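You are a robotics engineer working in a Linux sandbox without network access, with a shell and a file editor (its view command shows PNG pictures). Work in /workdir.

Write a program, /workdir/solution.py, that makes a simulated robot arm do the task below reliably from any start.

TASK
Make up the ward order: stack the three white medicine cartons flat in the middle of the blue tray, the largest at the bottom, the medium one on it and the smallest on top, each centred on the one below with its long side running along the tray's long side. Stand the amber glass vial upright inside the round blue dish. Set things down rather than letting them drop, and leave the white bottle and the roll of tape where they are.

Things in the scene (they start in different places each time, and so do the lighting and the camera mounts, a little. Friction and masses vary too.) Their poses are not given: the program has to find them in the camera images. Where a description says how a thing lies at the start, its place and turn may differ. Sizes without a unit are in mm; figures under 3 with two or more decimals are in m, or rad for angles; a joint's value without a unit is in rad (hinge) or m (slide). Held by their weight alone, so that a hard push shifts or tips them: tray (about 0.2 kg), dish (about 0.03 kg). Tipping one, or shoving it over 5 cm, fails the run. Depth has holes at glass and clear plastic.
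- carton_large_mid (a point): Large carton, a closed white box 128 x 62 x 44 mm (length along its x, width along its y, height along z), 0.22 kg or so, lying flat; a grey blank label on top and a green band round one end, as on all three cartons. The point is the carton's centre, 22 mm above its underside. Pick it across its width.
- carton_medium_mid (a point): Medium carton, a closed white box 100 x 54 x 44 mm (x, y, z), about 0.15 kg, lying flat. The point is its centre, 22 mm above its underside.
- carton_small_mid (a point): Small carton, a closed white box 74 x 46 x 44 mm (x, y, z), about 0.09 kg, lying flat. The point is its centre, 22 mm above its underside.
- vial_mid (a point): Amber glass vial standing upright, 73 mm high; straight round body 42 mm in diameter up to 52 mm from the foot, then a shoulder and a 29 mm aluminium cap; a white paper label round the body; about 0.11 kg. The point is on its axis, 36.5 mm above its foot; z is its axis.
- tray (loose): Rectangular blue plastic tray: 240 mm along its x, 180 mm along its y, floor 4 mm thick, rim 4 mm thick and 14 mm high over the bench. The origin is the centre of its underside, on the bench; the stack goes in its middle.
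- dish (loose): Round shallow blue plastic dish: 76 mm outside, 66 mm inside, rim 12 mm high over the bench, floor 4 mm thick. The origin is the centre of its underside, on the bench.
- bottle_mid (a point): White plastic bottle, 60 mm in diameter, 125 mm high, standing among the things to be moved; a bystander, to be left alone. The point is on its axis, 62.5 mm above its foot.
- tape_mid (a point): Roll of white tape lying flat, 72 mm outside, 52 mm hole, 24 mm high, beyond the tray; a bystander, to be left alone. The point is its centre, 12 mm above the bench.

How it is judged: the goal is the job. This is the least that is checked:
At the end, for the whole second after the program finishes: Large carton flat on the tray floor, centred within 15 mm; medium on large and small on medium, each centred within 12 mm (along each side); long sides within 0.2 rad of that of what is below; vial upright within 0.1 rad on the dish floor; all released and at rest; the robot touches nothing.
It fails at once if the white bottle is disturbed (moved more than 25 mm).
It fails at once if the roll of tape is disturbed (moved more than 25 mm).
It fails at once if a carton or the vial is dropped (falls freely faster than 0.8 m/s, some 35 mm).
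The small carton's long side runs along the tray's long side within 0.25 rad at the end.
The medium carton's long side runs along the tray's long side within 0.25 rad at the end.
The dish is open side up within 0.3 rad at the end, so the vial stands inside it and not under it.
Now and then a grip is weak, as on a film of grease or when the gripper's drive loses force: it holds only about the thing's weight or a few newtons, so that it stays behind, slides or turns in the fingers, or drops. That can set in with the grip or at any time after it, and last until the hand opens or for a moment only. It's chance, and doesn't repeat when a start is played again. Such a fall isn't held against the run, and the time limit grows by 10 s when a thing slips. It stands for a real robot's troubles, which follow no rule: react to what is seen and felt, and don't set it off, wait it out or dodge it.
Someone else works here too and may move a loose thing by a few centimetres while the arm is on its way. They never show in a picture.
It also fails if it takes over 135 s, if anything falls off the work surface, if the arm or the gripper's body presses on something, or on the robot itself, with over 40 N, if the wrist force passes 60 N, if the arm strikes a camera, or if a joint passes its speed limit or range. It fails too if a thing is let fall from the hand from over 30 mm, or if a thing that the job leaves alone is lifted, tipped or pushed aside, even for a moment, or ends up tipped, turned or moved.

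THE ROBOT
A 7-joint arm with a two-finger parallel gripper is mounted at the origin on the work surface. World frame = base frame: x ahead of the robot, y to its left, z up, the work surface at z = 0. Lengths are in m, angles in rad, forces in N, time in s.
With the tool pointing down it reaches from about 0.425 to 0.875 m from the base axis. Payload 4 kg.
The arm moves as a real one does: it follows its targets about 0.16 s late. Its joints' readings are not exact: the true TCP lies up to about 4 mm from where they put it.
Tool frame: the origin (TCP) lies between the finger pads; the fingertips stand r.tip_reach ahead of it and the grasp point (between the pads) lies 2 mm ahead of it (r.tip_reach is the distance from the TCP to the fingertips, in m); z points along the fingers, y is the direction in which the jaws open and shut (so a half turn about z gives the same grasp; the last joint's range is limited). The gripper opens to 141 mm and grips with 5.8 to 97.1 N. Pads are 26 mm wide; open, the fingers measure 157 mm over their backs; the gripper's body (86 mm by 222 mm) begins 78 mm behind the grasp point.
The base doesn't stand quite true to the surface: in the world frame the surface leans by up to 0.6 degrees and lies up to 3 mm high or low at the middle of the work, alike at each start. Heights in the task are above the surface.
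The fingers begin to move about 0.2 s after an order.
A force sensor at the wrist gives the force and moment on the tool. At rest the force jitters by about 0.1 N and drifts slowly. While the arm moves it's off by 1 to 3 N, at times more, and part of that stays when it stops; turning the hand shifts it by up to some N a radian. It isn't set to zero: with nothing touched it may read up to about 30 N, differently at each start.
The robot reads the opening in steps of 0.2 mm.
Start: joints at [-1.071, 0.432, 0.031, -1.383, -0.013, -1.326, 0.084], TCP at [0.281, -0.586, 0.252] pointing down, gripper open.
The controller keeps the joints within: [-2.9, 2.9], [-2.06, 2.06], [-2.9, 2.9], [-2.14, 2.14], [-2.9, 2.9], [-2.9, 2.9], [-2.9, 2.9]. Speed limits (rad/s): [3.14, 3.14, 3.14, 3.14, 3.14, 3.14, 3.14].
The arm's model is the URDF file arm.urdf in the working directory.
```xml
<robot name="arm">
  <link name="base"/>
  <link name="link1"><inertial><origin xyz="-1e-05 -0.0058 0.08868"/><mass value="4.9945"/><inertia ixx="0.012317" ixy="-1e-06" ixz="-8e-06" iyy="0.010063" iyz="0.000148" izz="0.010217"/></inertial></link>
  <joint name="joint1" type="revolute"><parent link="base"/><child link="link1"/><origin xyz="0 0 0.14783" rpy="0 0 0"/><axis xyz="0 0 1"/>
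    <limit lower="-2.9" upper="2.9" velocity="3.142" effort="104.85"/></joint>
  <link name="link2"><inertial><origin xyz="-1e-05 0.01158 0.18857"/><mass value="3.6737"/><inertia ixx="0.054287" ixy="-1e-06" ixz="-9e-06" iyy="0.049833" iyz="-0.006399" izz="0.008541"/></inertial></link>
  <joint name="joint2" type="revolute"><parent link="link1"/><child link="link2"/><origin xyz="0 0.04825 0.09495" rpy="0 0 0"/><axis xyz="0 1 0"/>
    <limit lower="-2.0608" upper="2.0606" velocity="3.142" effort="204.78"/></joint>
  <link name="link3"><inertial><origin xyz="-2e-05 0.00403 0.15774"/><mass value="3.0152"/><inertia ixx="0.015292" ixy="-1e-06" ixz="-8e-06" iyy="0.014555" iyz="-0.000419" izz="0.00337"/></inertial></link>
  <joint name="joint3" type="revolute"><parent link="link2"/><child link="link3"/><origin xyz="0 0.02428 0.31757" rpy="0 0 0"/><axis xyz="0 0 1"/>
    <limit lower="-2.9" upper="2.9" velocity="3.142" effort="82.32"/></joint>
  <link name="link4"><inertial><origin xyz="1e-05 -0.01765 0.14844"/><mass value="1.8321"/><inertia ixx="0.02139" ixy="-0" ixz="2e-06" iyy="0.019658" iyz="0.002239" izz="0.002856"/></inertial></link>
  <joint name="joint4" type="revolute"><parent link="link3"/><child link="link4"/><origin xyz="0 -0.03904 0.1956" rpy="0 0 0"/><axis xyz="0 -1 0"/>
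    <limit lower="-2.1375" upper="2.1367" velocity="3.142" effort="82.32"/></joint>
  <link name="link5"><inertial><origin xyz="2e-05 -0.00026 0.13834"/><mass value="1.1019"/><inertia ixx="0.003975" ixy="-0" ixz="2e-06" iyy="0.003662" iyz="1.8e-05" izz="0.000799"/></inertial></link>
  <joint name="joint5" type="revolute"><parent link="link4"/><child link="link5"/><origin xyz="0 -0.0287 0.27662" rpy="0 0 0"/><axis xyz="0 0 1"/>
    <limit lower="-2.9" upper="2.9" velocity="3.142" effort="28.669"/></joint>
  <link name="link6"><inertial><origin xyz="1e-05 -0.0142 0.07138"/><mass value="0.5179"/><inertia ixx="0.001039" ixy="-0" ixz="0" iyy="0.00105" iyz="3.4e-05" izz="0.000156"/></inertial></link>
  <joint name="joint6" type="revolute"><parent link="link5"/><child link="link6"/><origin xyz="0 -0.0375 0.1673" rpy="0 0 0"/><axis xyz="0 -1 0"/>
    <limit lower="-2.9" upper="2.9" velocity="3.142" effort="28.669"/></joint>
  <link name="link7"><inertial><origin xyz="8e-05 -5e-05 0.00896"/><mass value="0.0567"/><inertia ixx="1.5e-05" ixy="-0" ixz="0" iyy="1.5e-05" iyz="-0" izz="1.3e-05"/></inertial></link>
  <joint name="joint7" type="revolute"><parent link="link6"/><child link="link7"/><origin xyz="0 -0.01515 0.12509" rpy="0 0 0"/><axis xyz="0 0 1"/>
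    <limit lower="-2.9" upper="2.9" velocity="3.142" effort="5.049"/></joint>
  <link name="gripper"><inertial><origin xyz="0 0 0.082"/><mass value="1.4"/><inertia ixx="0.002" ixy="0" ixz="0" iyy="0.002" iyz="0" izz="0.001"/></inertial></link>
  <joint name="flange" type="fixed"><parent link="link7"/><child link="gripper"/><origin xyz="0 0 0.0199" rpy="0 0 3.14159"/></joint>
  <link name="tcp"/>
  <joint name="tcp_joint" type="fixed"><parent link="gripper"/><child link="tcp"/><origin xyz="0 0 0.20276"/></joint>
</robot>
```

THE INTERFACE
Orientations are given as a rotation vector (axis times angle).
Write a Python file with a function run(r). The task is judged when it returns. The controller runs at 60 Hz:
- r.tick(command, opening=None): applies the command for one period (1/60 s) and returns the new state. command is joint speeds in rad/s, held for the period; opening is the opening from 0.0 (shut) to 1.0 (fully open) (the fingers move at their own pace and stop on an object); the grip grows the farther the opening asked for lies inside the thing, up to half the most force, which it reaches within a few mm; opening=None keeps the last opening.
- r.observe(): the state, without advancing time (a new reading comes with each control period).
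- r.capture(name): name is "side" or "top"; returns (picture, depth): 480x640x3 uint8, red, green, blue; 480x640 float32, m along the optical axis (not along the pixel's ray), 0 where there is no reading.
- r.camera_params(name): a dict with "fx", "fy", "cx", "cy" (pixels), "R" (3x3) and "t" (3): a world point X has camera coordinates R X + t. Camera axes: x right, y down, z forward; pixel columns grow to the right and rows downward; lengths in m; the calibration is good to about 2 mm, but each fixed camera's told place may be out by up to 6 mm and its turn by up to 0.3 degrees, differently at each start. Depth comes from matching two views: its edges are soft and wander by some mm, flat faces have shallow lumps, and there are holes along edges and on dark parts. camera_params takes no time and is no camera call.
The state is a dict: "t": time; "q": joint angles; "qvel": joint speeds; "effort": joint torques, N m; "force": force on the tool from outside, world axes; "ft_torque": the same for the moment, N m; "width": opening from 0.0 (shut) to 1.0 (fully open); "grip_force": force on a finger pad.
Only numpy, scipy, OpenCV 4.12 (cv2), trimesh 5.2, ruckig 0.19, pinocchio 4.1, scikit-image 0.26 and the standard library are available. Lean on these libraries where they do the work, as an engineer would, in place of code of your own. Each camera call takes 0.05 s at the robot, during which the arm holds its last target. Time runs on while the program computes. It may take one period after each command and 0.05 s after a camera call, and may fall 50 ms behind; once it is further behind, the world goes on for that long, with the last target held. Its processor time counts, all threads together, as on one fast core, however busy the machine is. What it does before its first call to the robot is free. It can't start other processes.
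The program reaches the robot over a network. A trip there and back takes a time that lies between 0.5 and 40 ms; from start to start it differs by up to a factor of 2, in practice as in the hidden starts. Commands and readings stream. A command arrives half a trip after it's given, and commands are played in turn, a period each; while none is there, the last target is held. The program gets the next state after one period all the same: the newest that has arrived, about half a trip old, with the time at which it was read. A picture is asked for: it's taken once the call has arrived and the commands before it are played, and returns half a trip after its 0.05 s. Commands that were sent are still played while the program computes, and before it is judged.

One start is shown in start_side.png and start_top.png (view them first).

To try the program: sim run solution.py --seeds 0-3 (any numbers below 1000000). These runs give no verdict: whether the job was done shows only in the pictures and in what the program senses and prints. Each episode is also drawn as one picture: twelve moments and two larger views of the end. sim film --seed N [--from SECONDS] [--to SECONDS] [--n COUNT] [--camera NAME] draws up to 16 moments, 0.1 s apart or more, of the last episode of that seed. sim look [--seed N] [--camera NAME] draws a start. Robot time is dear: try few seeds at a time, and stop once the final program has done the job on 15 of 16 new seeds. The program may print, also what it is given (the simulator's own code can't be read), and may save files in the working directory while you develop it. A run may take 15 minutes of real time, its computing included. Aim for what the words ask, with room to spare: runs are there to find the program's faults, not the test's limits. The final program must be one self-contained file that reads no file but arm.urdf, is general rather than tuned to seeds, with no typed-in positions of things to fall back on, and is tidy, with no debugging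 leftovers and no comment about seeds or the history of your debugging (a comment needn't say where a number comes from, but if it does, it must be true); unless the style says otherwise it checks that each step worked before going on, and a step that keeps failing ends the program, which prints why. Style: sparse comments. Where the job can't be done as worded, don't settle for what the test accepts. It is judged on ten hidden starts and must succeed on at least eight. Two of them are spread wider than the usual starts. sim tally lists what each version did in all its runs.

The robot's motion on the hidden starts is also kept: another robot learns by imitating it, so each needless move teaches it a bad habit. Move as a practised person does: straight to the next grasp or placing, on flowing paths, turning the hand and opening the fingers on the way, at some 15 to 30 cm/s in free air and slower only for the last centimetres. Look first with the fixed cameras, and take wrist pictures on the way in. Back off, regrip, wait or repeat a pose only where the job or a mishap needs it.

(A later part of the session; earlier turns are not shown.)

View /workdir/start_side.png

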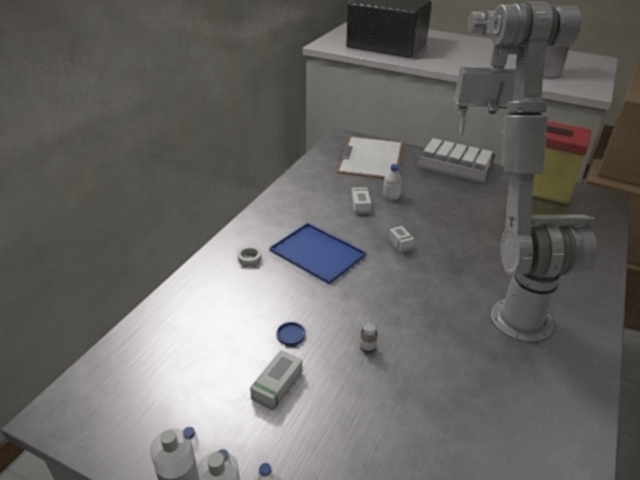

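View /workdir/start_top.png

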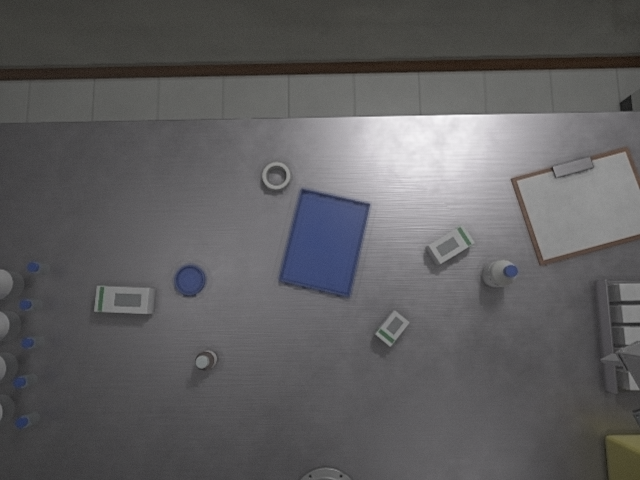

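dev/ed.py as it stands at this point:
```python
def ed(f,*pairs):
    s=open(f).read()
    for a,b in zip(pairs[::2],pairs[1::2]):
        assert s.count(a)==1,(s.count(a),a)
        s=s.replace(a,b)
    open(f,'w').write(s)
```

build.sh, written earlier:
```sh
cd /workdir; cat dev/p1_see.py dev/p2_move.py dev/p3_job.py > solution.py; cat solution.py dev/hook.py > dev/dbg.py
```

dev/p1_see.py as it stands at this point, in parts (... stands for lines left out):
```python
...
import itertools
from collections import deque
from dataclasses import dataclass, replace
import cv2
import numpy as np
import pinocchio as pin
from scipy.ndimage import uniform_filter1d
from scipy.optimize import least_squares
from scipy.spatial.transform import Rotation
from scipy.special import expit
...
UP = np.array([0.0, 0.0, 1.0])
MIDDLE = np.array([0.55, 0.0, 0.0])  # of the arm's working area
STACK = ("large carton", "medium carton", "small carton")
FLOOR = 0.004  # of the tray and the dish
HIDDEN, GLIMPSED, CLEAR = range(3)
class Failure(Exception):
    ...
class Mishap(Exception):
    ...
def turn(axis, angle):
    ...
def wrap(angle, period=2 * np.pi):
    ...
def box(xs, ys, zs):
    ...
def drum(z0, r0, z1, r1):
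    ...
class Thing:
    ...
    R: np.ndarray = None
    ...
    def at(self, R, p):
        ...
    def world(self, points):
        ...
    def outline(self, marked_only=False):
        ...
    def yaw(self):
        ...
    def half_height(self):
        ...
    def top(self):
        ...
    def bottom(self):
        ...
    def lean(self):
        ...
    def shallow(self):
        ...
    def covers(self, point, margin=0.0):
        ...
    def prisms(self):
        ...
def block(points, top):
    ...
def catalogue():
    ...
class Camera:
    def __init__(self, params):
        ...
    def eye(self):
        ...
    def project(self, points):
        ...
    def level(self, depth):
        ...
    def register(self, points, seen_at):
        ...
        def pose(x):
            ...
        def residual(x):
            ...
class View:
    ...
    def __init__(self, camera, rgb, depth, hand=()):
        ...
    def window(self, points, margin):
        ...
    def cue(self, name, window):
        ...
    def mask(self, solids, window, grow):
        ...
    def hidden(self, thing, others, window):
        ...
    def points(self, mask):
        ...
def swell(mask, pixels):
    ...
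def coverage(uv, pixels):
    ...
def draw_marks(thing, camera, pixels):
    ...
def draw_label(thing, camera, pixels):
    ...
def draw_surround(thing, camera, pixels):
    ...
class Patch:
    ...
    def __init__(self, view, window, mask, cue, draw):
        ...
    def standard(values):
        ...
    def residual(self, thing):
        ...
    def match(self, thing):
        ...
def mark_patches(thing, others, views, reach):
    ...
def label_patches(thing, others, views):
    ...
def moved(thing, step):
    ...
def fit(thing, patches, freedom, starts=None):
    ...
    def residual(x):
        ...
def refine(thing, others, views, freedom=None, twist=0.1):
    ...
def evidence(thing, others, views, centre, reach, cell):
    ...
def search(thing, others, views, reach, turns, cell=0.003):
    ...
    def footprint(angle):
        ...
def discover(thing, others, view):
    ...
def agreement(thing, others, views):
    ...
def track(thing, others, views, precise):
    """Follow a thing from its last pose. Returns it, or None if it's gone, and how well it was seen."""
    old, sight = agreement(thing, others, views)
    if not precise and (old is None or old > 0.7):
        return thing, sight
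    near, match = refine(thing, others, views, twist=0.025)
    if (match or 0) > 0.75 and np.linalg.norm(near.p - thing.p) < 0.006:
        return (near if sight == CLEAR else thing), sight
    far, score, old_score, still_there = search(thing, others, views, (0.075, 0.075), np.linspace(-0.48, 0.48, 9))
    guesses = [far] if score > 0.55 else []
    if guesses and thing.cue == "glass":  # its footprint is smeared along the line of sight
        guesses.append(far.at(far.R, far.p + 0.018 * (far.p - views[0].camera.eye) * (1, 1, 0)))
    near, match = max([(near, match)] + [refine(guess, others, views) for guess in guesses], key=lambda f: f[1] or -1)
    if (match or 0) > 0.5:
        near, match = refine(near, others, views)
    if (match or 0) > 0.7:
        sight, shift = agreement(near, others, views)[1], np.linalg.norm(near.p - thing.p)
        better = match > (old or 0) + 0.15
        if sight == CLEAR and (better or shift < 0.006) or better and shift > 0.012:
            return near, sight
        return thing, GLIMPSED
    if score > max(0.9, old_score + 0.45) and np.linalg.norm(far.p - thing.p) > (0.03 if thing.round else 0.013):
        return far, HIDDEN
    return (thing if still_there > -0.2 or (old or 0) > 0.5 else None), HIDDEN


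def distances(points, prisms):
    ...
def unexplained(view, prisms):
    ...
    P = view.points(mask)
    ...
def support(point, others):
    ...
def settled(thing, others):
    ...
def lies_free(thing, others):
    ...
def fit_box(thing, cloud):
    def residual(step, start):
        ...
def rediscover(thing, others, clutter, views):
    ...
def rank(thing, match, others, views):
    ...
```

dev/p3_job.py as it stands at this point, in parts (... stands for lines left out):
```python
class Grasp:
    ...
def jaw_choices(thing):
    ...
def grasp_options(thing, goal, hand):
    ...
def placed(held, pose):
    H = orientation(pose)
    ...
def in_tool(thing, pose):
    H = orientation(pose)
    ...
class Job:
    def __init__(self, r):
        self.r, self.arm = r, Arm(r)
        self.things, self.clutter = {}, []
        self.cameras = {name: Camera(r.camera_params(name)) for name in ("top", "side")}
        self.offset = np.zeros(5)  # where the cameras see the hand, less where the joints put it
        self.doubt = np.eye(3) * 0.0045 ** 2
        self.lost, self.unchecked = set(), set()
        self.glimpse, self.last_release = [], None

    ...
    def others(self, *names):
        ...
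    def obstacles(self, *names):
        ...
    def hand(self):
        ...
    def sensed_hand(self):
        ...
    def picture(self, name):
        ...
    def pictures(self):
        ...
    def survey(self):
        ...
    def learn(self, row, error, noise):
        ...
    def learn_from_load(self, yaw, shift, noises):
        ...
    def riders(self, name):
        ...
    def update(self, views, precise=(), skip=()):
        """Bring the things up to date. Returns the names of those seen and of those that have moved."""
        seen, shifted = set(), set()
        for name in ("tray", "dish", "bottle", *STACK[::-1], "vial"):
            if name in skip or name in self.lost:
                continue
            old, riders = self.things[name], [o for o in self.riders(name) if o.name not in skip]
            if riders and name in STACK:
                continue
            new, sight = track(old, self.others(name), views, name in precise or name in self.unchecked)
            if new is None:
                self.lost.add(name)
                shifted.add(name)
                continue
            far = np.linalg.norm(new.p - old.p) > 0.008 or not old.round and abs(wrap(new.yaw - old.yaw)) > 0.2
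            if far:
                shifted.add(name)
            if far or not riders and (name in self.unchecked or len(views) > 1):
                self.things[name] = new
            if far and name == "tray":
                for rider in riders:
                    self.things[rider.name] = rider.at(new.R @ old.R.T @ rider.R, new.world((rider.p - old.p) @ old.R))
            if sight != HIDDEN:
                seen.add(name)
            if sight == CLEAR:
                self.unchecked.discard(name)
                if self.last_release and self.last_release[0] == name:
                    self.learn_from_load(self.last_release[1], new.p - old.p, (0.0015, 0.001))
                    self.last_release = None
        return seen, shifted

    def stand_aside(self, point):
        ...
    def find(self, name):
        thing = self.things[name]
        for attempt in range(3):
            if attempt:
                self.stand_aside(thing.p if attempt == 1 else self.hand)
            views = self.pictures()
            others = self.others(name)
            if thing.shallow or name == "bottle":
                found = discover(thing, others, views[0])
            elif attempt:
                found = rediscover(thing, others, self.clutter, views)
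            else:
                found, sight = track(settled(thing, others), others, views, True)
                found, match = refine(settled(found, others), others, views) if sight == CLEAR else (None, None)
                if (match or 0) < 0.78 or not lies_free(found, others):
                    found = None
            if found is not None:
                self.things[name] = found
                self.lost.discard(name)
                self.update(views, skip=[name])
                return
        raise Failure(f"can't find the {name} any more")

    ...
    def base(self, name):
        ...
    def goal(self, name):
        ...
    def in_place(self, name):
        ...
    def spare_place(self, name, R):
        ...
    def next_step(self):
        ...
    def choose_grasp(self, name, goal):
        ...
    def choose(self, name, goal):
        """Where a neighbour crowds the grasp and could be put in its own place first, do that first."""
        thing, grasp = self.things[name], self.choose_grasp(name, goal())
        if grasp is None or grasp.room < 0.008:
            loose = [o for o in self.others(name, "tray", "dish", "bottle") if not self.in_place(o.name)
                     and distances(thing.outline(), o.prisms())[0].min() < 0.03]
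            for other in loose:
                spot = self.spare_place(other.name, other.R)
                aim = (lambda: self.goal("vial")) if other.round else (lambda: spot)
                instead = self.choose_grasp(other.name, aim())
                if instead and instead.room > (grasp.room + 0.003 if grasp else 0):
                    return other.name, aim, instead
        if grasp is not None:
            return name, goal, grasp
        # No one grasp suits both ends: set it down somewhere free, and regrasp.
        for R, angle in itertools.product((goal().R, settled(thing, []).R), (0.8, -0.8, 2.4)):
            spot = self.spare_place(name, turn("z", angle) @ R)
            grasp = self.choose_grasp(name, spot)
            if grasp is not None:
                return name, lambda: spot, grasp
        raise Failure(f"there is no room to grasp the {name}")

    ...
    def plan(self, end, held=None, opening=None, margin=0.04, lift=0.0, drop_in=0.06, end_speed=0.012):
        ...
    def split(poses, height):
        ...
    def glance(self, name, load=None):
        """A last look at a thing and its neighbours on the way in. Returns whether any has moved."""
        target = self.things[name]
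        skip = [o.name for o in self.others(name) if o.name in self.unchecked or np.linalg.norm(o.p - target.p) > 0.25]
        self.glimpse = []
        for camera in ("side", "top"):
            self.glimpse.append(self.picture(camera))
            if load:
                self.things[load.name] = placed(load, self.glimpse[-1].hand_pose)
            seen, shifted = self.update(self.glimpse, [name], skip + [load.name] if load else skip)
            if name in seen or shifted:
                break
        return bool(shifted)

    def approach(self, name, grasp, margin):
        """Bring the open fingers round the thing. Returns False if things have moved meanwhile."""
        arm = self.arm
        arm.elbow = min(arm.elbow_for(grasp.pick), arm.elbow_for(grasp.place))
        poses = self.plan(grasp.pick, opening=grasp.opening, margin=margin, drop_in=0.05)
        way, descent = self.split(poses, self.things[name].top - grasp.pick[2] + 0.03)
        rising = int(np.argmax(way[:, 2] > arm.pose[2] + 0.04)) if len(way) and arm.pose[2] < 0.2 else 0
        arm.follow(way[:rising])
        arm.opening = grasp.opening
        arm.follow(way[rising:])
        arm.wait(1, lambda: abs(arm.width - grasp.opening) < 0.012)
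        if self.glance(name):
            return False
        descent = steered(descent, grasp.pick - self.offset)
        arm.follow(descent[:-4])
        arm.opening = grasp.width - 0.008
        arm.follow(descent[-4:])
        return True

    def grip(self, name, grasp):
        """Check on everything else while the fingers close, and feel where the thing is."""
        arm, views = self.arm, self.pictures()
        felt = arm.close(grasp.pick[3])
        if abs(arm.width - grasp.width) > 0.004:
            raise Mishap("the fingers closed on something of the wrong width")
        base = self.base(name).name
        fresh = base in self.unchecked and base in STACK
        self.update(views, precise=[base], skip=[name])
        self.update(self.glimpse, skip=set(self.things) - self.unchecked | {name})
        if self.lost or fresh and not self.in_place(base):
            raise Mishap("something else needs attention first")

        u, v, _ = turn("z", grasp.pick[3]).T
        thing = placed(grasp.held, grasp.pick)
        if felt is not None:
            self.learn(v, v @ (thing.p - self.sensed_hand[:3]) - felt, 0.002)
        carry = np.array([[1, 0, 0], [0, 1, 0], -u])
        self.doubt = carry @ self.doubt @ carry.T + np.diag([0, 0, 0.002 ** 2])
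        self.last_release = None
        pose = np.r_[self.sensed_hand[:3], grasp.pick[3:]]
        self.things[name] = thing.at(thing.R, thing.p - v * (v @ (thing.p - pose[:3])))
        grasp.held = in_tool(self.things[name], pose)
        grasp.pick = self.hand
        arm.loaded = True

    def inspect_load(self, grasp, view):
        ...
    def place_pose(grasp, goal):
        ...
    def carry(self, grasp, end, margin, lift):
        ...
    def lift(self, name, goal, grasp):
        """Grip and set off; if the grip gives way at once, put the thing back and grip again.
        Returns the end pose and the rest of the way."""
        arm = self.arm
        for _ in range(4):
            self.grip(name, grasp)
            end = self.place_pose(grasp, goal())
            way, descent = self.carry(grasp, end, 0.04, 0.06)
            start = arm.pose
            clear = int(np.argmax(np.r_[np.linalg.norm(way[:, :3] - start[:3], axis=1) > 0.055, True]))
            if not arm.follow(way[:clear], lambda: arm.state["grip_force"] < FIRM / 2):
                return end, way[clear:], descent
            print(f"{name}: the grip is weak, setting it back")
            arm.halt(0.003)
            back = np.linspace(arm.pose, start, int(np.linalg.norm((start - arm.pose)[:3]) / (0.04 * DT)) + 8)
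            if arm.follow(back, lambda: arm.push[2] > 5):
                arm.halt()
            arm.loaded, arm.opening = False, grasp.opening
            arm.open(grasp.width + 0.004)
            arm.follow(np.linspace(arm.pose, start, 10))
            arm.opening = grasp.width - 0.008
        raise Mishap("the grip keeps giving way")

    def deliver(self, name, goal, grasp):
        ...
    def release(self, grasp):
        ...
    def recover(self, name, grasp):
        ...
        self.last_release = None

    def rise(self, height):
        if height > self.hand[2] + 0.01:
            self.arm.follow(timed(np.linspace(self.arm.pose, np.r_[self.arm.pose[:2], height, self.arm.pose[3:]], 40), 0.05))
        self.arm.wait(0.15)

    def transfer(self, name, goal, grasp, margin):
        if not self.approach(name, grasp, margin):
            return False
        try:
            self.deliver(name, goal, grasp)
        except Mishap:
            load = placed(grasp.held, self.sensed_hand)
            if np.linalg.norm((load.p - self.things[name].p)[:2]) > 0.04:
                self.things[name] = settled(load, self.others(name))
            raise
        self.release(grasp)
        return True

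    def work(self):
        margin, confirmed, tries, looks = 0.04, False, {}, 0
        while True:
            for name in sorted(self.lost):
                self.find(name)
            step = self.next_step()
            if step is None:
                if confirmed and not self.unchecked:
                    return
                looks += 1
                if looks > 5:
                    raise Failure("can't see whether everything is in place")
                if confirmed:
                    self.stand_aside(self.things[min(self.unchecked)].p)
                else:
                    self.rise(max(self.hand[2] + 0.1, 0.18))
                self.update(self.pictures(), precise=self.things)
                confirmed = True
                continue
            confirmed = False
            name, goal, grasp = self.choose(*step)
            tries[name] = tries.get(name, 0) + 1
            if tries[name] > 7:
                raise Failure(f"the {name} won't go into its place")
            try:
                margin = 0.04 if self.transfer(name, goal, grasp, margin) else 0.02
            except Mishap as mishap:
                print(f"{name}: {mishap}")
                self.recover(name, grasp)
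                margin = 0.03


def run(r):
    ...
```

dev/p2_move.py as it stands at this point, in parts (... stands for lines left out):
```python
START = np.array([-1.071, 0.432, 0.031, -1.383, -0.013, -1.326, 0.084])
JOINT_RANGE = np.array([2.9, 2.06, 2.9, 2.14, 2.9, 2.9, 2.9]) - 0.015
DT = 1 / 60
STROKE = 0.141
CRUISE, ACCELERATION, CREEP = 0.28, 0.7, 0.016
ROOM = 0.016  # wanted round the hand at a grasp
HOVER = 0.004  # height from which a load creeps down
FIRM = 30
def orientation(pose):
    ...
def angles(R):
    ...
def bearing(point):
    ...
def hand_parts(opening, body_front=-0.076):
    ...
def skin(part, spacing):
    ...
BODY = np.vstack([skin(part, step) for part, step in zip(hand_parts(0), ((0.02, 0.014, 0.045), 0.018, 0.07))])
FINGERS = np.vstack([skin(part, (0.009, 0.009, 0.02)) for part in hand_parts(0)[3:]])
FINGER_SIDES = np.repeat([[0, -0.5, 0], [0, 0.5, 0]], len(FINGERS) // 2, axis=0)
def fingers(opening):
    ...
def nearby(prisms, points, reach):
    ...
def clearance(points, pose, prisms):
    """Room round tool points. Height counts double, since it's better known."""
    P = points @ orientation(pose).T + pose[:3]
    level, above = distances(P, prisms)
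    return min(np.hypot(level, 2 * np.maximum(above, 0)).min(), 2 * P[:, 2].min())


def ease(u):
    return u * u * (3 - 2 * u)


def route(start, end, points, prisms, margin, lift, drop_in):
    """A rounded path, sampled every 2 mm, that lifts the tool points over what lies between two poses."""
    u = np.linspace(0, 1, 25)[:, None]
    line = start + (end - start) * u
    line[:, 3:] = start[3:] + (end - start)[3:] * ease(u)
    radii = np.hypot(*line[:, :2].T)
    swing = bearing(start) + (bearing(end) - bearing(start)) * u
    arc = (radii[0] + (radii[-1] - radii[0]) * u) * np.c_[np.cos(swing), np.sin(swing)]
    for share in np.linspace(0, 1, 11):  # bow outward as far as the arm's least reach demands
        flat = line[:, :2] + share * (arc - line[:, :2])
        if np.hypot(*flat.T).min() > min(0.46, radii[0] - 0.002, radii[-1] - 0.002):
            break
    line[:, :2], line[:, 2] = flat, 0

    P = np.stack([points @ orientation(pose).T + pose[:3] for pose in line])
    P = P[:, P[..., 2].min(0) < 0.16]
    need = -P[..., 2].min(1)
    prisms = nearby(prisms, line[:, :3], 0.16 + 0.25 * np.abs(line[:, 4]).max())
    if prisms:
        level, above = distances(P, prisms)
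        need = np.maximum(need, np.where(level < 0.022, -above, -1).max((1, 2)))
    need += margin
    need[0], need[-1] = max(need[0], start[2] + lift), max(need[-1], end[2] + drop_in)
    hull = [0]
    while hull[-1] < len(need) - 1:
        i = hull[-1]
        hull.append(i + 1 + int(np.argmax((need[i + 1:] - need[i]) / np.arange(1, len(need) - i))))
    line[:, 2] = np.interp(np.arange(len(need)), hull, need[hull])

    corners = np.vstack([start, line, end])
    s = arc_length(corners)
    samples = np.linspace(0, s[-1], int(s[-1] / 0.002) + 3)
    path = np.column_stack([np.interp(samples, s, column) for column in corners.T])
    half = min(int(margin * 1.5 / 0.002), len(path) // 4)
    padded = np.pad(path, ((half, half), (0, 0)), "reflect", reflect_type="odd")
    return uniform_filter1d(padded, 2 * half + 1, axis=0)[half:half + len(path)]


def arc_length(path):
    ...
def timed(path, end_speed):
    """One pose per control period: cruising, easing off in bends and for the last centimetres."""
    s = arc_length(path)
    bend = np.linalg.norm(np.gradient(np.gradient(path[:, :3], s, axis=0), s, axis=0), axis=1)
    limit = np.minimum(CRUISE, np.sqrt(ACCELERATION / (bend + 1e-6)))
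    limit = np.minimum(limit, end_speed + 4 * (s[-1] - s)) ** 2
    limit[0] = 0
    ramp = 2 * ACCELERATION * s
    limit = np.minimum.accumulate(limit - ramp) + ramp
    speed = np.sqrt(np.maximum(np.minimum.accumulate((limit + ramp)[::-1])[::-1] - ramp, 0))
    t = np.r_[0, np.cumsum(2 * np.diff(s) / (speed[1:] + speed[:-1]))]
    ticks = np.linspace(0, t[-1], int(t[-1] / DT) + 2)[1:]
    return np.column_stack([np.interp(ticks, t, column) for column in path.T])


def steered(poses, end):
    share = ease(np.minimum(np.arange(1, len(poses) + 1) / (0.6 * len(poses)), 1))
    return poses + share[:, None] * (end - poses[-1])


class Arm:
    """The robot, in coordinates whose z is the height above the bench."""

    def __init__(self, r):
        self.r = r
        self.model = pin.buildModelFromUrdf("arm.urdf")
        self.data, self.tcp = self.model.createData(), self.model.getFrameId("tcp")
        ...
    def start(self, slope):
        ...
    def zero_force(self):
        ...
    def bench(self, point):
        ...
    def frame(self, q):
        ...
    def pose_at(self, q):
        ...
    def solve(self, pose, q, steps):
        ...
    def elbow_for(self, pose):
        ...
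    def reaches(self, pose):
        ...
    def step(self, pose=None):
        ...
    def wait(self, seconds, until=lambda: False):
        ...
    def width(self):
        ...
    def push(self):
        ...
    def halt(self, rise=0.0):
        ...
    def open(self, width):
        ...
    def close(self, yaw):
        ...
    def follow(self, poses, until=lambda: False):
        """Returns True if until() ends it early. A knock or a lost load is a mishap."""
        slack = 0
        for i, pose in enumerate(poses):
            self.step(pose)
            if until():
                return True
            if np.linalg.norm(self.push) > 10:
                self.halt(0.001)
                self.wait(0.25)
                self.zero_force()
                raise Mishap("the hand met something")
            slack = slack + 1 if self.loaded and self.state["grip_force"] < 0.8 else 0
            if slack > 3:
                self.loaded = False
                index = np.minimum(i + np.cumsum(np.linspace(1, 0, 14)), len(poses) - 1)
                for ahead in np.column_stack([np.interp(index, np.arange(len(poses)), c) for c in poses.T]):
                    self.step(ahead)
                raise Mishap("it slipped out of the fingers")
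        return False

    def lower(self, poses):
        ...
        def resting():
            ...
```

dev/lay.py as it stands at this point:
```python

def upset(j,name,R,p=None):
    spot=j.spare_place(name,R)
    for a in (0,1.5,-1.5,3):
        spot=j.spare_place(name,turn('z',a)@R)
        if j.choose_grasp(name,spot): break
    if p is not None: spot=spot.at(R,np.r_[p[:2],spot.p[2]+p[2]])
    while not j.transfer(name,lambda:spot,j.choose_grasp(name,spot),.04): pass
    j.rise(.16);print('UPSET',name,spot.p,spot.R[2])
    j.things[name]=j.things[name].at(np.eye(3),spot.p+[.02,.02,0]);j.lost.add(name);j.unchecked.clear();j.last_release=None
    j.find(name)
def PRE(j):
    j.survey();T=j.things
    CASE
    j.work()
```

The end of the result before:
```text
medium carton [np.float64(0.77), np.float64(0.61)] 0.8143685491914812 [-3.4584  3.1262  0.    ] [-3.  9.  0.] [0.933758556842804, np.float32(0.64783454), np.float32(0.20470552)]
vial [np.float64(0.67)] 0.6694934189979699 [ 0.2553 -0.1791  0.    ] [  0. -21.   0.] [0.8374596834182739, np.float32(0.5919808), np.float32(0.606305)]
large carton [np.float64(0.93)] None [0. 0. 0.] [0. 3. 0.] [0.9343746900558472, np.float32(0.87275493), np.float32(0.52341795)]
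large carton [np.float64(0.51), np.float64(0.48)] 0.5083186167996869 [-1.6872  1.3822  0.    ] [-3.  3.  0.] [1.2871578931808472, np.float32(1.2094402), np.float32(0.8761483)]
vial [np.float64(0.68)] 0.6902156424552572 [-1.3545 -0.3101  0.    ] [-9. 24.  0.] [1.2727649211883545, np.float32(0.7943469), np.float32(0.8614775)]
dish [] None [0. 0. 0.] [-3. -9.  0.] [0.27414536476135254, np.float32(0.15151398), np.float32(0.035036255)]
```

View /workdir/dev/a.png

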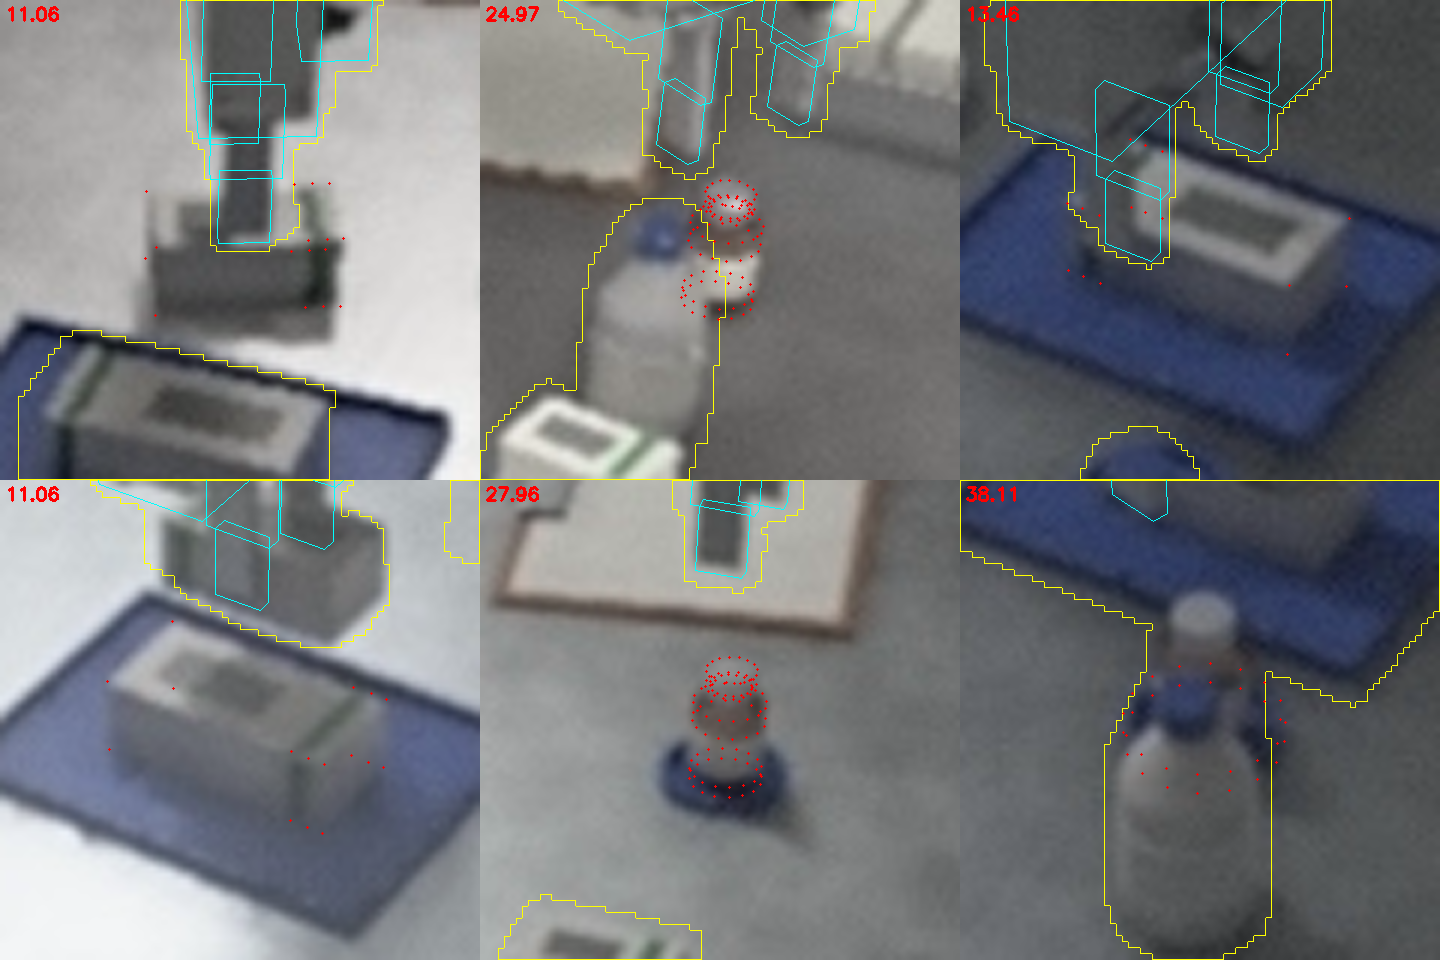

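```bash
cd /workdir/dev; python3 - <<'E'
from ed import ed
ed('p1_see.py',
'''    if not precise and (old is None or old > 0.7):''','''    enough = 0.6 if thing.cue == "glass" else 0.7
    if not precise and (old is None or old > enough):''',
'if (match or 0) > 0.75 and np.linalg','if (match or 0) > enough + 0.03 and np.linalg',
'''    if (match or 0) > 0.7:
        sight''','''    if (match or 0) > enough:
        sight''')
s=open('p3_job.py').read()
a=s.index('    def approach(');b=s.index('    def grip(')
s=s[:a]+'''    def approach(self, name, grasp, sidestep):
        """Bring the open fingers round the thing. Returns False if things have moved meanwhile."""
        arm, top = self.arm, self.things[name].top
        arm.elbow = min(arm.elbow_for(grasp.pick), arm.elbow_for(grasp.place))
        poses = self.plan(grasp.pick, opening=grasp.opening, margin=0.02 if sidestep else 0.04, drop_in=0.05)
        way, descent = self.split(poses, top - grasp.pick[2] + 0.03)
        rising = int(np.argmax(way[:, 2] > arm.pose[2] + 0.04)) if len(way) and arm.pose[2] < 0.2 else 0
        arm.follow(way[:rising])
        arm.opening = grasp.opening
        arm.follow(way[rising:])
        arm.wait(1, lambda: abs(arm.width - grasp.opening) < 0.012)
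        seen = False
        if not sidestep or len(way) * DT > 1:
            seen, shifted = self.glance(name)
            if shifted:
                return False
        descent = steered(descent, grasp.pick - self.offset)
        if not seen:  # the fingertips might land on it
            near = np.abs(descent[:, 2] - top - 0.017) < 0.009
            descent = slowed(descent, near, 0.035)
        arm.follow(descent[:-4])
        arm.opening = grasp.width - 0.008
        arm.follow(descent[-4:])
        return True

'''+s[b:]
open('p3_job.py','w').write(s)
ed('p3_job.py','''Returns whether any has moved."""''','''Returns whether it was seen,
        and whether any has moved."""''','        return bool(shifted)','        return name in seen, bool(shifted)',
'''    def transfer(self, name, goal, grasp, margin):
        if not self.approach(name, grasp, margin):''','''    def transfer(self, name, goal, grasp, sidestep):
        if not self.approach(name, grasp, sidestep):''',
'margin, confirmed, tries, looks = 0.04,','sidestep, confirmed, tries, looks = False,',
'margin = 0.04 if self.transfer(name, goal, grasp, margin) else 0.02','sidestep = not self.transfer(name, goal, grasp, sidestep)',
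'                margin = 0.03\n','                sidestep = False\n',
'(match or 0) < 0.78 or not','(match or 0) < (0.65 if thing.round else 0.78) or not')
ed('p2_move.py','''class Arm:''','''def slowed(poses, where, speed):
    periods = np.maximum(np.diff(arc_length(poses)) / (speed * DT) * where[1:], 1)
    t = np.r_[0, np.cumsum(uniform_filter1d(periods, 3))]
    return resampled(poses, t, np.linspace(0, t[-1], int(t[-1]) + 1))


class Arm:''',
'''def ease(u):''','''def resampled(poses, at, new):
    return np.column_stack([np.interp(new, at, column) for column in poses.T])


def ease(u):''',
'''    samples = np.linspace(0, s[-1], int(s[-1] / 0.002) + 3)
    path = np.column_stack([np.interp(samples, s, column) for column in corners.T])
''','''    path = resampled(corners, s, np.linspace(0, s[-1], int(s[-1] / 0.002) + 3))
''',
'''    ticks = np.linspace(0, t[-1], int(t[-1] / DT) + 2)[1:]
    return np.column_stack([np.interp(ticks, t, column) for column in path.T])
''','''    return resampled(path, t, np.linspace(0, t[-1], int(t[-1] / DT) + 2)[1:])
''',
'''                index = np.minimum(i + np.cumsum(np.linspace(1, 0, 14)), len(poses) - 1)
                for ahead in np.column_stack([np.interp(index, np.arange(len(poses)), c) for c in poses.T]):
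''','''                for ahead in resampled(poses, np.arange(len(poses)), i + np.cumsum(np.linspace(1, 0, 14))):
''')
ed('lay.py',"spot),.04)","spot),False)","for a in (0,1.5,-1.5,3):\n        spot=j.spare_place(name,turn('z',a)@R)","for a in (0,1.5,-1.5,3):\n        spot=j.spare_place(name,turn('z',a)@R)")
E
cat >> lay.py <<'E'
def drop(j,name,height,where):
    # carry it, then let the fingers go slack so the job's own loss handling runs
    f=Arm.step;done=[]
    def step(self,pose=None):
        if not done and self.loaded and j.things[name].p[2]>0 and abs(self.width-j.things[name].size[1])<.003 and where(j,self):
            done.append(1);self.opening=self.width+.004;print('FORCED DROP',self.pose)
        f(self,pose)
    Arm.step=step
E
sh build.sh; cd ..; mv data/run* old/
t(){ (cat dev/dbg.py; sed "s/CASE/$1/" dev/lay.py) > dev/x$2.py;  sim run dev/x$2.py --seeds $2 | cut -c1-200 | grep -v -e '\] e \[' -e felt -e printed; }
t "t=T['tray'];upset(j,STACK[0],t.R@turn('z',1.2),np.r_[t.world(np.array([0,.105,0]))[:2],.014]);upset(j,STACK[2],T[STACK[2]].R@turn('x',np.pi\/2))" 3
t "drop(j,STACK[0],0,lambda j,a:np.linalg.norm(a.pose[:2]-T['tray'].p[:2])<.10)" 37
```

```text
seed 3: ran (55.73 s, 3.63 s of it while the program computed)
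  peaks (forces smoothed over 0.04 s; joint_speed as a share of its limit): {'wrist_N': 11.2, 'joint_speed': 0.74}; upsets: ['carton_large was moved 25 mm at 3.6 s']
    side-top [0.1 0. ] 5
    [4.50] upd 1 unseen [] MOVED {'large carton'} {'lar': [-12.7, 20.7]} 0.196
    [8.61] inhand [-3.1 -0.   0. ] rot 0.0 e [ 5.2 -2.5] [ 4.3 -2.6] 0.014
    [9.69] release large carton dz 16.1 grip 24 peak 14.2
    UPSET large carton [0.4431 0.1681 0.036 ] [0. 0. 1.]
    [13.21] ASIDE
    [13.48] found large carton [0.4415 0.1688 0.0358] lean 0.0636623308299077 [-0.0255  0.0583  0.998 ]
    [21.20] release small carton dz 0.9 grip 26 peak 4.8
    UPSET small carton [0.42  0.42  0.023] [0. 1. 0.]
    [25.18] ASIDE
    [25.57] found small carton [0.4179 0.4185 0.023 ] lean 1.5707963267948966 [-0.  1.  0.]
    [29.87] inhand [-0.8 -0.   0. ] rot 0.0 e [ 3.5 -1.7] [ 3.3 -2. ] 0.014
    [31.03] release large carton dz 0.9 grip 25 peak 14.3
    [38.50] release medium carton dz 2.1 grip 26 peak 12.7
    [38.50] choose small carton [ 0.4148  0.428   0.029  -1.2554 -0.7854] [ 0.4498  0.0547  0.124  -1.5234  0.7854] room 16.0 held [ 2.8 -0.  11.3] 0.017
    [40.75] upd 1 unseen ['sma']   {} 0.014
    [41.95] upd 2 unseen []   {'med': [-1.8, -0.9]} 0.083
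    [46.07] release small carton dz 0.9 grip 26 peak 10.6
    [49.22] upd 2 unseen []   {'sma': [1.2, -3.1]} 0.080
    vial: the grip is weak, setting it back
    [53.02] release vial dz -0.3 grip 21 peak 14.0
    [54.26] upd 2 unseen []   {'via': [-1.4, -0.5]} 0.128
    DONE
    data/run220407601.pkl
seed 3 drawn, picture: /workdir/pics/film_47_3.png
1 run
seed 37: ran (32.22 s, 1.57 s of it while the program computed)
  peaks (forces smoothed over 0.04 s; joint_speed as a share of its limit): {'wrist_N': 9.41, 'joint_speed': 0.54}
    side-top [1.3 1.1] 5
    FORCED DROP [ 0.6088 -0.0511  0.1012  0.0241  0.    ]
    large carton: it slipped out of the fingers
    [7.17] found large carton [ 0.6377 -0.0072  0.026 ] lean 0.0 [-0.  0.  1.]
    [7.72] upd 1 unseen ['lar']   {} 0.116
    [7.84] upd 2 unseen ['lar']   {} 0.162
    [9.32] upd 2 unseen []   {'tra': [0.7, 3.6]} 0.047
    [10.22] inhand [0.3 0.  0. ] rot 0.0 e [ 5.5 -2.3] [ 5.  -1.3] 0.008
    [11.43] release large carton dz 0.3 grip 24 peak 9.4
    [17.56] release medium carton dz 0.0 grip 26 peak 7.5
    [24.29] release small carton dz -0.0 grip 26 peak 7.5
    [29.40] release vial dz 0.3 grip 28 peak 11.7
    DONE
    data/run220604137.pkl
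seed 37 drawn, picture: /workdir/pics/film_48_37.png
1 run
```

```bash
cd /workdir/dev; python3 - <<'E'
from ed import ed
ed('p3_job.py','if far or not riders and (name in self.unchecked or len(views) > 1):','if far or name in self.unchecked and not old.shallow:',
'self.update(views, precise=[base], skip=[name])','self.update(views, skip=[name])',
'''            elif attempt:
''','''            elif attempt:
''',
'self.update(views, skip=[name])\n                return','self.update(views, precise=self.things, skip=[name])\n                return')
E
sh build.sh; cd ..
t(){ (cat dev/dbg.py; sed "s/CASE/$1/" dev/lay.py) > dev/x$2.py;  sim run dev/x$2.py --seeds $2 | cut -c1-200 | grep -v -e '\] e \[' -e felt -e printed > dev/o$2; }
t "drop(j,'vial',0,lambda j,a:np.linalg.norm(a.pose[:2]-T['vial'].p[:2])>.10)" 34
t "drop(j,STACK[2],0,lambda j,a:np.linalg.norm(a.pose[:2]-T['tray'].p[:2])<.135)" 40
t "drop(j,STACK[1],0,lambda j,a:np.linalg.norm(a.pose[:2]-T['tray'].p[:2])<.125)" 32; cat dev/o34 dev/o40 dev/o32
```

```text
seed 34: ran (40.78 s, 3.96 s of it while the program computed)
  peaks (forces smoothed over 0.04 s; joint_speed as a share of its limit): {'wrist_N': 13.24, 'joint_speed': 0.72}
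    side-top [-6.7  4.8] 5
    [7.35] inhand [-3.1  0.  -0. ] rot 0.0 e [2.2 0.5] [ 2.  -3.2] 0.024
    [8.52] release large carton dz 0.9 grip 24 peak 16.4
    [11.67] upd 2 unseen []   {'lar': [-2.8, 0.8]} 0.093
    [14.83] release medium carton dz 0.8 grip 26 peak 14.3
    [20.82] release small carton dz -0.5 grip 26 peak 14.2
    [23.88] upd 2 unseen []   {'sma': [2.2, 0.3]} 0.127
    FORCED DROP [0.4965 0.2151 0.1837 0.0089 0.    ]
    vial: it slipped out of the fingers
    [28.24] ASIDE
    [28.72] found vial [0.5406 0.1784 0.021 ] lean 1.5707963267948966 [-1.  0.  0.]
    [28.93] choose vial [ 0.5437  0.1879  0.032  -1.8841 -1.0472] [ 0.5325 -0.2763  0.0505 -1.9998  0.5236] room 3.0 held [-4.5 -0.  14.2] 0.521
    [31.49] upd 1 unseen ['via']   {} 0.024
    [37.24] release vial dz -3.2 grip 29 peak 8.9
    DONE
    data/run221061406.pkl
seed 34 drawn, picture: /workdir/pics/film_49_34.png
1 run
seed 40: ran (36.46 s, 2.52 s of it while the program computed)
  peaks (forces smoothed over 0.04 s; joint_speed as a share of its limit): {'wrist_N': 10.27, 'joint_speed': 0.32}
    side-top [6.8 3.3] 5
    [2.07] choose large carton [ 0.5999 -0.3216  0.033  -0.0149  0.2618] [ 0.4895 -0.0915  0.037  -0.2637  0.2618] room 14.9 held [-26.1   0.   18.4] 0.094
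    [6.81] inhand [ 1.6  0.  -0.4] rot 0.0 e [-2.8 -1.2] [-3.6 -1.8] 0.011
    [8.03] release large carton dz 0.2 grip 24 peak 11.7
    [10.64] upd 2 unseen []   {'lar': [1.2, -2.4]} 0.082
    [13.19] release medium carton dz 1.1 grip 26 peak 13.4
    FORCED DROP [ 0.5034  0.0434  0.1507 -0.0356  0.    ]
    small carton: it slipped out of the fingers
    [21.07] ASIDE
    [21.44] found small carton [ 0.4985 -0.0195  0.0296] lean 0.35473531353141013 [-0.0583  0.3424  0.9377]
    [21.44] choose small carton [ 0.4985 -0.0195  0.0356 -1.8535  0.2618] [ 0.4608 -0.0875  0.1196 -1.8328 -0.0883] room 16.0 held [1.6 0.  5.8] 0.079
    [27.29] release small carton dz -2.4 grip 27 peak 11.9
    [33.67] release vial dz -0.9 grip 25 peak 11.9
    DONE
    data/run221346527.pkl
seed 40 drawn, picture: /workdir/pics/film_50_40.png
1 run
seed 32: ran (62.7 s, 3.68 s of it while the program computed)
  peaks (forces smoothed over 0.04 s; joint_speed as a share of its limit): {'wrist_N': 9.4, 'joint_speed': 0.51}
    side-top [ 1. -1.] 5
    [9.18] inhand [ 0.7 -0.   0. ] rot 0.0 e [2.1 9.3] [ 1.6 10.3] 0.013
    [10.33] release large carton dz 1.2 grip 24 peak 12.4
    FORCED DROP [ 0.5577  0.1625  0.1086 -1.0412  0.    ]
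    medium carton: it slipped out of the fingers
    [17.46] ASIDE
    [17.74] found medium carton [0.5557 0.1803 0.0287] lean 0.3016330598957924 [-0.0184  0.2965  0.9549]
    medium carton: the fingers closed on something of the wrong width
    [24.77] ASIDE
    [25.06] found medium carton [0.5547 0.1795 0.0289] lean 0.30141900775279473 [-0.0245  0.2959  0.9549]
    [25.06] choose medium carton [ 0.5547  0.1795  0.0349 -0.6303  0.    ] [ 0.5127  0.0465  0.076  -0.1031  0.0257] room 13.7 held [0. 0. 6.] 0.009
    medium carton: the fingers closed on something of the wrong width
    [31.93] ASIDE
    [32.20] found medium carton [0.5541 0.1786 0.029 ] lean 0.3201788564403277 [-0.0221  0.314   0.9492]
    [32.20] choose medium carton [ 0.5541  0.1786  0.035  -0.626   0.    ] [ 0.5127  0.0465  0.076  -0.1031  0.0233] room 13.9 held [0. 0. 6.] 0.007
    medium carton: the fingers closed on something of the wrong width
    [39.12] ASIDE
    [39.42] found medium carton [0.5539 0.1781 0.029 ] lean 0.31219503685324757 [-0.0221  0.3064  0.9517]
    [39.42] choose medium carton [ 0.5539  0.1781  0.035  -0.6273  0.    ] [ 0.5127  0.0465  0.076  -0.1031  0.0232] room 13.9 held [0. 0. 6.] 0.010
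    medium carton: the fingers closed on something of the wrong width
    [46.27] ASIDE
    [46.59] found medium carton [0.5533 0.1776 0.029 ] lean 0.3160068934662328 [-0.0205  0.3101  0.9505]
    [46.59] choose medium carton [ 0.5533  0.1776  0.035  -0.6218  0.    ] [ 0.5127  0.0465  0.076  -0.1031  0.0216] room 14.0 held [0. 0. 6.] 0.008
    medium carton: the fingers closed on something of the wrong width
    [53.44] ASIDE
    [53.74] found medium carton [0.5532 0.177  0.029 ] lean 0.30903919785963707 [-0.0212  0.3034  0.9526]
    [53.74] choose medium carton [ 0.5532  0.177   0.035  -0.6178  0.    ] [ 0.5127  0.0465  0.076  -0.1031  0.0222] room 14.0 held [0. 0. 6.] 0.010
    medium carton: the fingers closed on something of the wrong width
    [60.62] ASIDE
    [60.92] found medium carton [0.5527 0.1764 0.029 ] lean 0.3180307910136666 [-0.0245  0.3117  0.9499]
    [60.92] choose medium carton [ 0.5527  0.1764  0.035  -0.6203  0.    ] [ 0.5127  0.0465  0.076  -0.1031  0.0258] room 14.1 held [0. 0. 6.] 0.007
    STOPPED the medium carton won't go into its place
    data/run221741275.pkl
seed 32 drawn, picture: /workdir/pics/film_51_32.png
1 run
```

```bash
cd /workdir/dev; python3 - <<'E'
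from ed import ed
ed('p3_job.py',
'''        if abs(arm.width - grasp.width) > 0.004:
''','''        u, v, _ = turn("z", grasp.pick[3]).T
        askew = np.ptp(self.things[name].outline() @ v) - grasp.width  # it squares up once it is lifted
        if not -0.004 < arm.width - grasp.width < askew + 0.005:
''',
'''        u, v, _ = turn("z", grasp.pick[3]).T
        thing = placed(grasp.held, grasp.pick)
        if felt is not None:
''','''        thing = placed(grasp.held, grasp.pick)
        if felt is not None and askew < 0.002:
''',
'''            if not arm.follow(way[:clear], lambda: arm.state["grip_force"] < FIRM / 2):
''','''            squared = arm.width < grasp.width + 0.002
            if not arm.follow(way[:clear], lambda: squared and arm.state["grip_force"] < FIRM / 2):
''',
'''        if grasp is not None:
            return name, goal, grasp
        # No one grasp suits both ends: set it down somewhere free, and regrasp.
''','''        if grasp and (grasp.room > 0.008 or thing.lean < 0.5 or name in self.turned):
            return name, goal, grasp
        # No one grasp suits both ends: set it down somewhere free, and regrasp.
        self.turned.add(name)
''',
'''            grasp = self.choose_grasp(name, spot)
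            if grasp is not None:
                return name, lambda: spot, grasp
        raise Failure(f"there is no room to grasp the {name}")
''','''            instead = self.choose_grasp(name, spot)
            if instead and instead.room > (grasp.room + 0.003 if grasp else 0):
                return name, lambda: spot, instead
        if grasp is None:
            raise Failure(f"there is no room to grasp the {name}")
        return name, goal, grasp
''','self.lost, self.unchecked = set(), set()','self.lost, self.unchecked, self.turned = set(), set(), set()')
ed('p2_move.py','''            if slack > 3:''','''            if slack > 4:''')
E
sh build.sh; cd ..
t(){ (cat dev/dbg.py; sed "s/CASE/$1/" dev/lay.py) > dev/x$2.py;  sim run dev/x$2.py --seeds $2 | cut -c1-200 | grep -v -e '\] e \[' -e printed; }
t "drop(j,STACK[1],0,lambda j,a:np.linalg.norm(a.pose[:2]-T['tray'].p[:2])<.125)" 32;  sim run dev/dbg.py --seeds 36,39,31,35,50-53 > dev/out.txt; grep -v -e '\] e \[' -e felt -e side-top -e printed -e drawn -e 'release.*dz -\?[01]\.' dev/out.txt | cut -c1-200
```

```text
seed 32: ran (45.67 s, 2.08 s of it while the program computed)
  peaks (forces smoothed over 0.04 s; joint_speed as a share of its limit): {'wrist_N': 12.34, 'joint_speed': 0.55}
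    side-top [ 1.  -1.1] 5
    [7.12] felt -10.0 yaw -0.24 w 62.0
    [9.19] inhand [ 0.7 -0.   0. ] rot 0.0 e [2.1 9.4] [ 1.7 10.1] 0.021
    [10.36] release large carton dz 1.0 grip 24 peak 13.1
    [13.16] felt 0.0 yaw -1.48 w 53.8
    FORCED DROP [ 0.5577  0.1626  0.1086 -1.043   0.    ]
    medium carton: it slipped out of the fingers
    [17.49] ASIDE
    [17.74] found medium carton [0.5558 0.1803 0.0287] lean 0.2960015510648968 [-0.0177  0.2912  0.9565]
    [20.98] felt 4.4 yaw -0.63 w 58.3
    [22.98] release medium carton dz 6.4 grip 46 peak 16.0
    [25.57] felt 0.0 yaw 0.72 w 45.9
    [25.57] upd 2 unseen [] MOVED {'medium carton'} {'med': [-0.5, -9.9]} 0.137
    small carton: something else needs attention first
    [26.87] found small carton [ 0.6038 -0.1895  0.022 ] lean 0.0 [0. 0. 1.]
    [29.23] felt 3.1 yaw -0.05 w 54.0
    [30.98] release medium carton dz 4.2 grip 23 peak 3.6
    [33.60] felt 0.0 yaw 0.68 w 46.2
    [36.42] release small carton dz -1.0 grip 32 peak 10.3
    [39.03] felt 2.2 yaw 0.0 w 41.4
    [43.00] release vial dz 2.3 grip 25 peak 9.8
    DONE
    data/run222117375.pkl
seed 32 drawn, picture: /workdir/pics/film_52_32.png
1 run
seed 36: ran (31.5 s, 1.81 s of it while the program computed)
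  peaks (forces smoothed over 0.04 s; joint_speed as a share of its limit): {'wrist_N': 6.99, 'joint_speed': 0.47}
    [5.79] inhand [ 0.3 -0.   0. ] rot 0.0 e [-2.3 -2.8] [-2.3 -2.7] 0.019
    [27.17] upd 2 unseen ['dis', 'via']   {} 0.236
    [29.67] ASIDE
    DONE
    data/run222380750.pkl
seed 39: ran (31.16 s, 2.59 s of it while the program computed)
  peaks (forces smoothed over 0.04 s; joint_speed as a share of its limit): {'wrist_N': 5.7, 'joint_speed': 0.29}
    [6.70] inhand [0.3 0.  0. ] rot 0.0 e [-0.9 -2.6] [-0.9 -2.9] 0.004
    [10.46] upd 2 unseen []   {'lar': [-0.7, 2.3]} 0.059
    [20.89] release small carton dz -3.5 grip 15 peak 4.7
    [24.00] upd 2 unseen []   {'sma': [1.6, 0.3]} 0.052
    [28.25] release vial dz 3.5 grip 26 peak 8.1
    [29.57] upd 2 unseen []   {'via': [-1.3, 1.2]} 0.169
    DONE
    data/run222381409.pkl
seed 31: ran (30.99 s, 1.62 s of it while the program computed)
  peaks (forces smoothed over 0.04 s; joint_speed as a share of its limit): {'wrist_N': 9.37, 'joint_speed': 0.48}; upsets: ['carton_large was moved 18 mm at 4.6 s']
    [5.33] upd 1 unseen [] MOVED {'large carton'} {'lar': [0.3, 18.3]} 0.106
    [9.18] inhand [-2.1 -0.  -0. ] rot 0.0 e [7.5 4.1] [9.  1.8] 0.008
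    [19.74] upd 2 unseen []   {'med': [1.9, -0.4]} 0.047
    [25.74] upd 2 unseen []   {'sma': [1.5, -0.5]} 0.048
    [29.60] upd 2 unseen []   {'via': [0.8, -1.8]} 0.180
    DONE
    data/run222387396.pkl
seed 35: ran (34.0 s, 4.2 s of it while the program computed)
  peaks (forces smoothed over 0.04 s; joint_speed as a share of its limit): {'wrist_N': 9.4, 'joint_speed': 0.56}; upsets: ['carton_large was moved 22 mm at 6.7 s']
    [7.70] upd 1 unseen [] MOVED {'large carton'} {'lar': [3.4, -21.6]} 0.110
    [11.21] inhand [ 0.6 -0.   0. ] rot 0.0 e [1.  3.2] [0.2 4.3] 0.018
    [12.18] release large carton dz 5.1 grip 24 peak 15.5
    [12.18] choose medium carton [ 0.552  -0.2059  0.028  -1.3787  0.    ] [ 0.5983 -0.0043  0.076   0.2674  0.    ] room 14.7 held [0. 0. 6.] 0.009
    [15.12] upd 2 unseen []   {'lar': [1.8, -3.7]} 0.112
    [20.88] upd 2 unseen []   {'med': [-1.5, -2.1]} 0.102
    [26.87] upd 2 unseen []   {'sma': [1.9, -0.6]} 0.056
    DONE
    data/run222452286.pkl
seed 50: ran (31.84 s, 0.69 s of it while the program computed)
  peaks (forces smoothed over 0.04 s; joint_speed as a share of its limit): {'wrist_N': 10.64, 'joint_speed': 0.3}
    [5.27] inhand [-4. -0. -0.] rot 0.0 e [-5.2 -2.9] [-2.9 -6.5] 0.015
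    small carton: the grip is weak, setting it back
    [20.98] release small carton dz 5.2 grip 26 peak 12.3
    [25.10] upd 1 unseen ['dis']   {} 0.015
    [25.15] upd 2 unseen ['dis']   {} 0.037
    [27.54] upd 2 unseen ['dis']   {'via': [-1.5, 1.9]} 0.197
    [30.18] ASIDE
    DONE
    data/run222640277.pkl
seed 51: ran (26.79 s, 0.76 s of it while the program computed)
  peaks (forces smoothed over 0.04 s; joint_speed as a share of its limit): {'wrist_N': 9.35, 'joint_speed': 0.29}
    [6.20] inhand [-1. -0.  0.] rot 0.0 e [2.1 6.8] [2.7 7.4] 0.004
    [10.25] upd 2 unseen []   {'lar': [-1.6, -0.3]} 0.067
    [21.77] upd 2 unseen []   {'sma': [1.6, -0.7]} 0.044
    DONE
    data/run222559069.pkl
seed 52: ran (32.27 s, 1.48 s of it while the program computed)
  peaks (forces smoothed over 0.04 s; joint_speed as a share of its limit): {'wrist_N': 10.27, 'joint_speed': 0.58}
    [8.88] inhand [ 4. -0.  0.] rot 0.0 e [-0.7 -5.1] [-2.9 -6.5] 0.012
    [13.17] upd 2 unseen []   {'lar': [-1.0, 3.5]} 0.073
    [19.10] upd 2 unseen []   {'med': [1.4, 1.0]} 0.119
    [22.30] release small carton dz -2.9 grip 12 peak 10.8
    vial: the grip is weak, setting it back
    DONE
    data/run222646888.pkl
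seed 53: ran (32.15 s, 1.75 s of it while the program computed)
  peaks (forces smoothed over 0.04 s; joint_speed as a share of its limit): {'wrist_N': 12.2, 'joint_speed': 0.41}
    [6.59] inhand [-4.6 -0.  -0. ] rot 0.0 e [-1.1 -5.4] [ 3.  -7.7] 0.012
    [10.89] upd 2 unseen []   {'lar': [-1.2, 3.7]} 0.082
    [17.93] upd 2 unseen []   {'med': [1.5, 0.3]} 0.126
    [30.72] upd 2 unseen []   {'via': [-2.7, 0.1]} 0.141
    DONE
    data/run222648427.pkl
8 run
```

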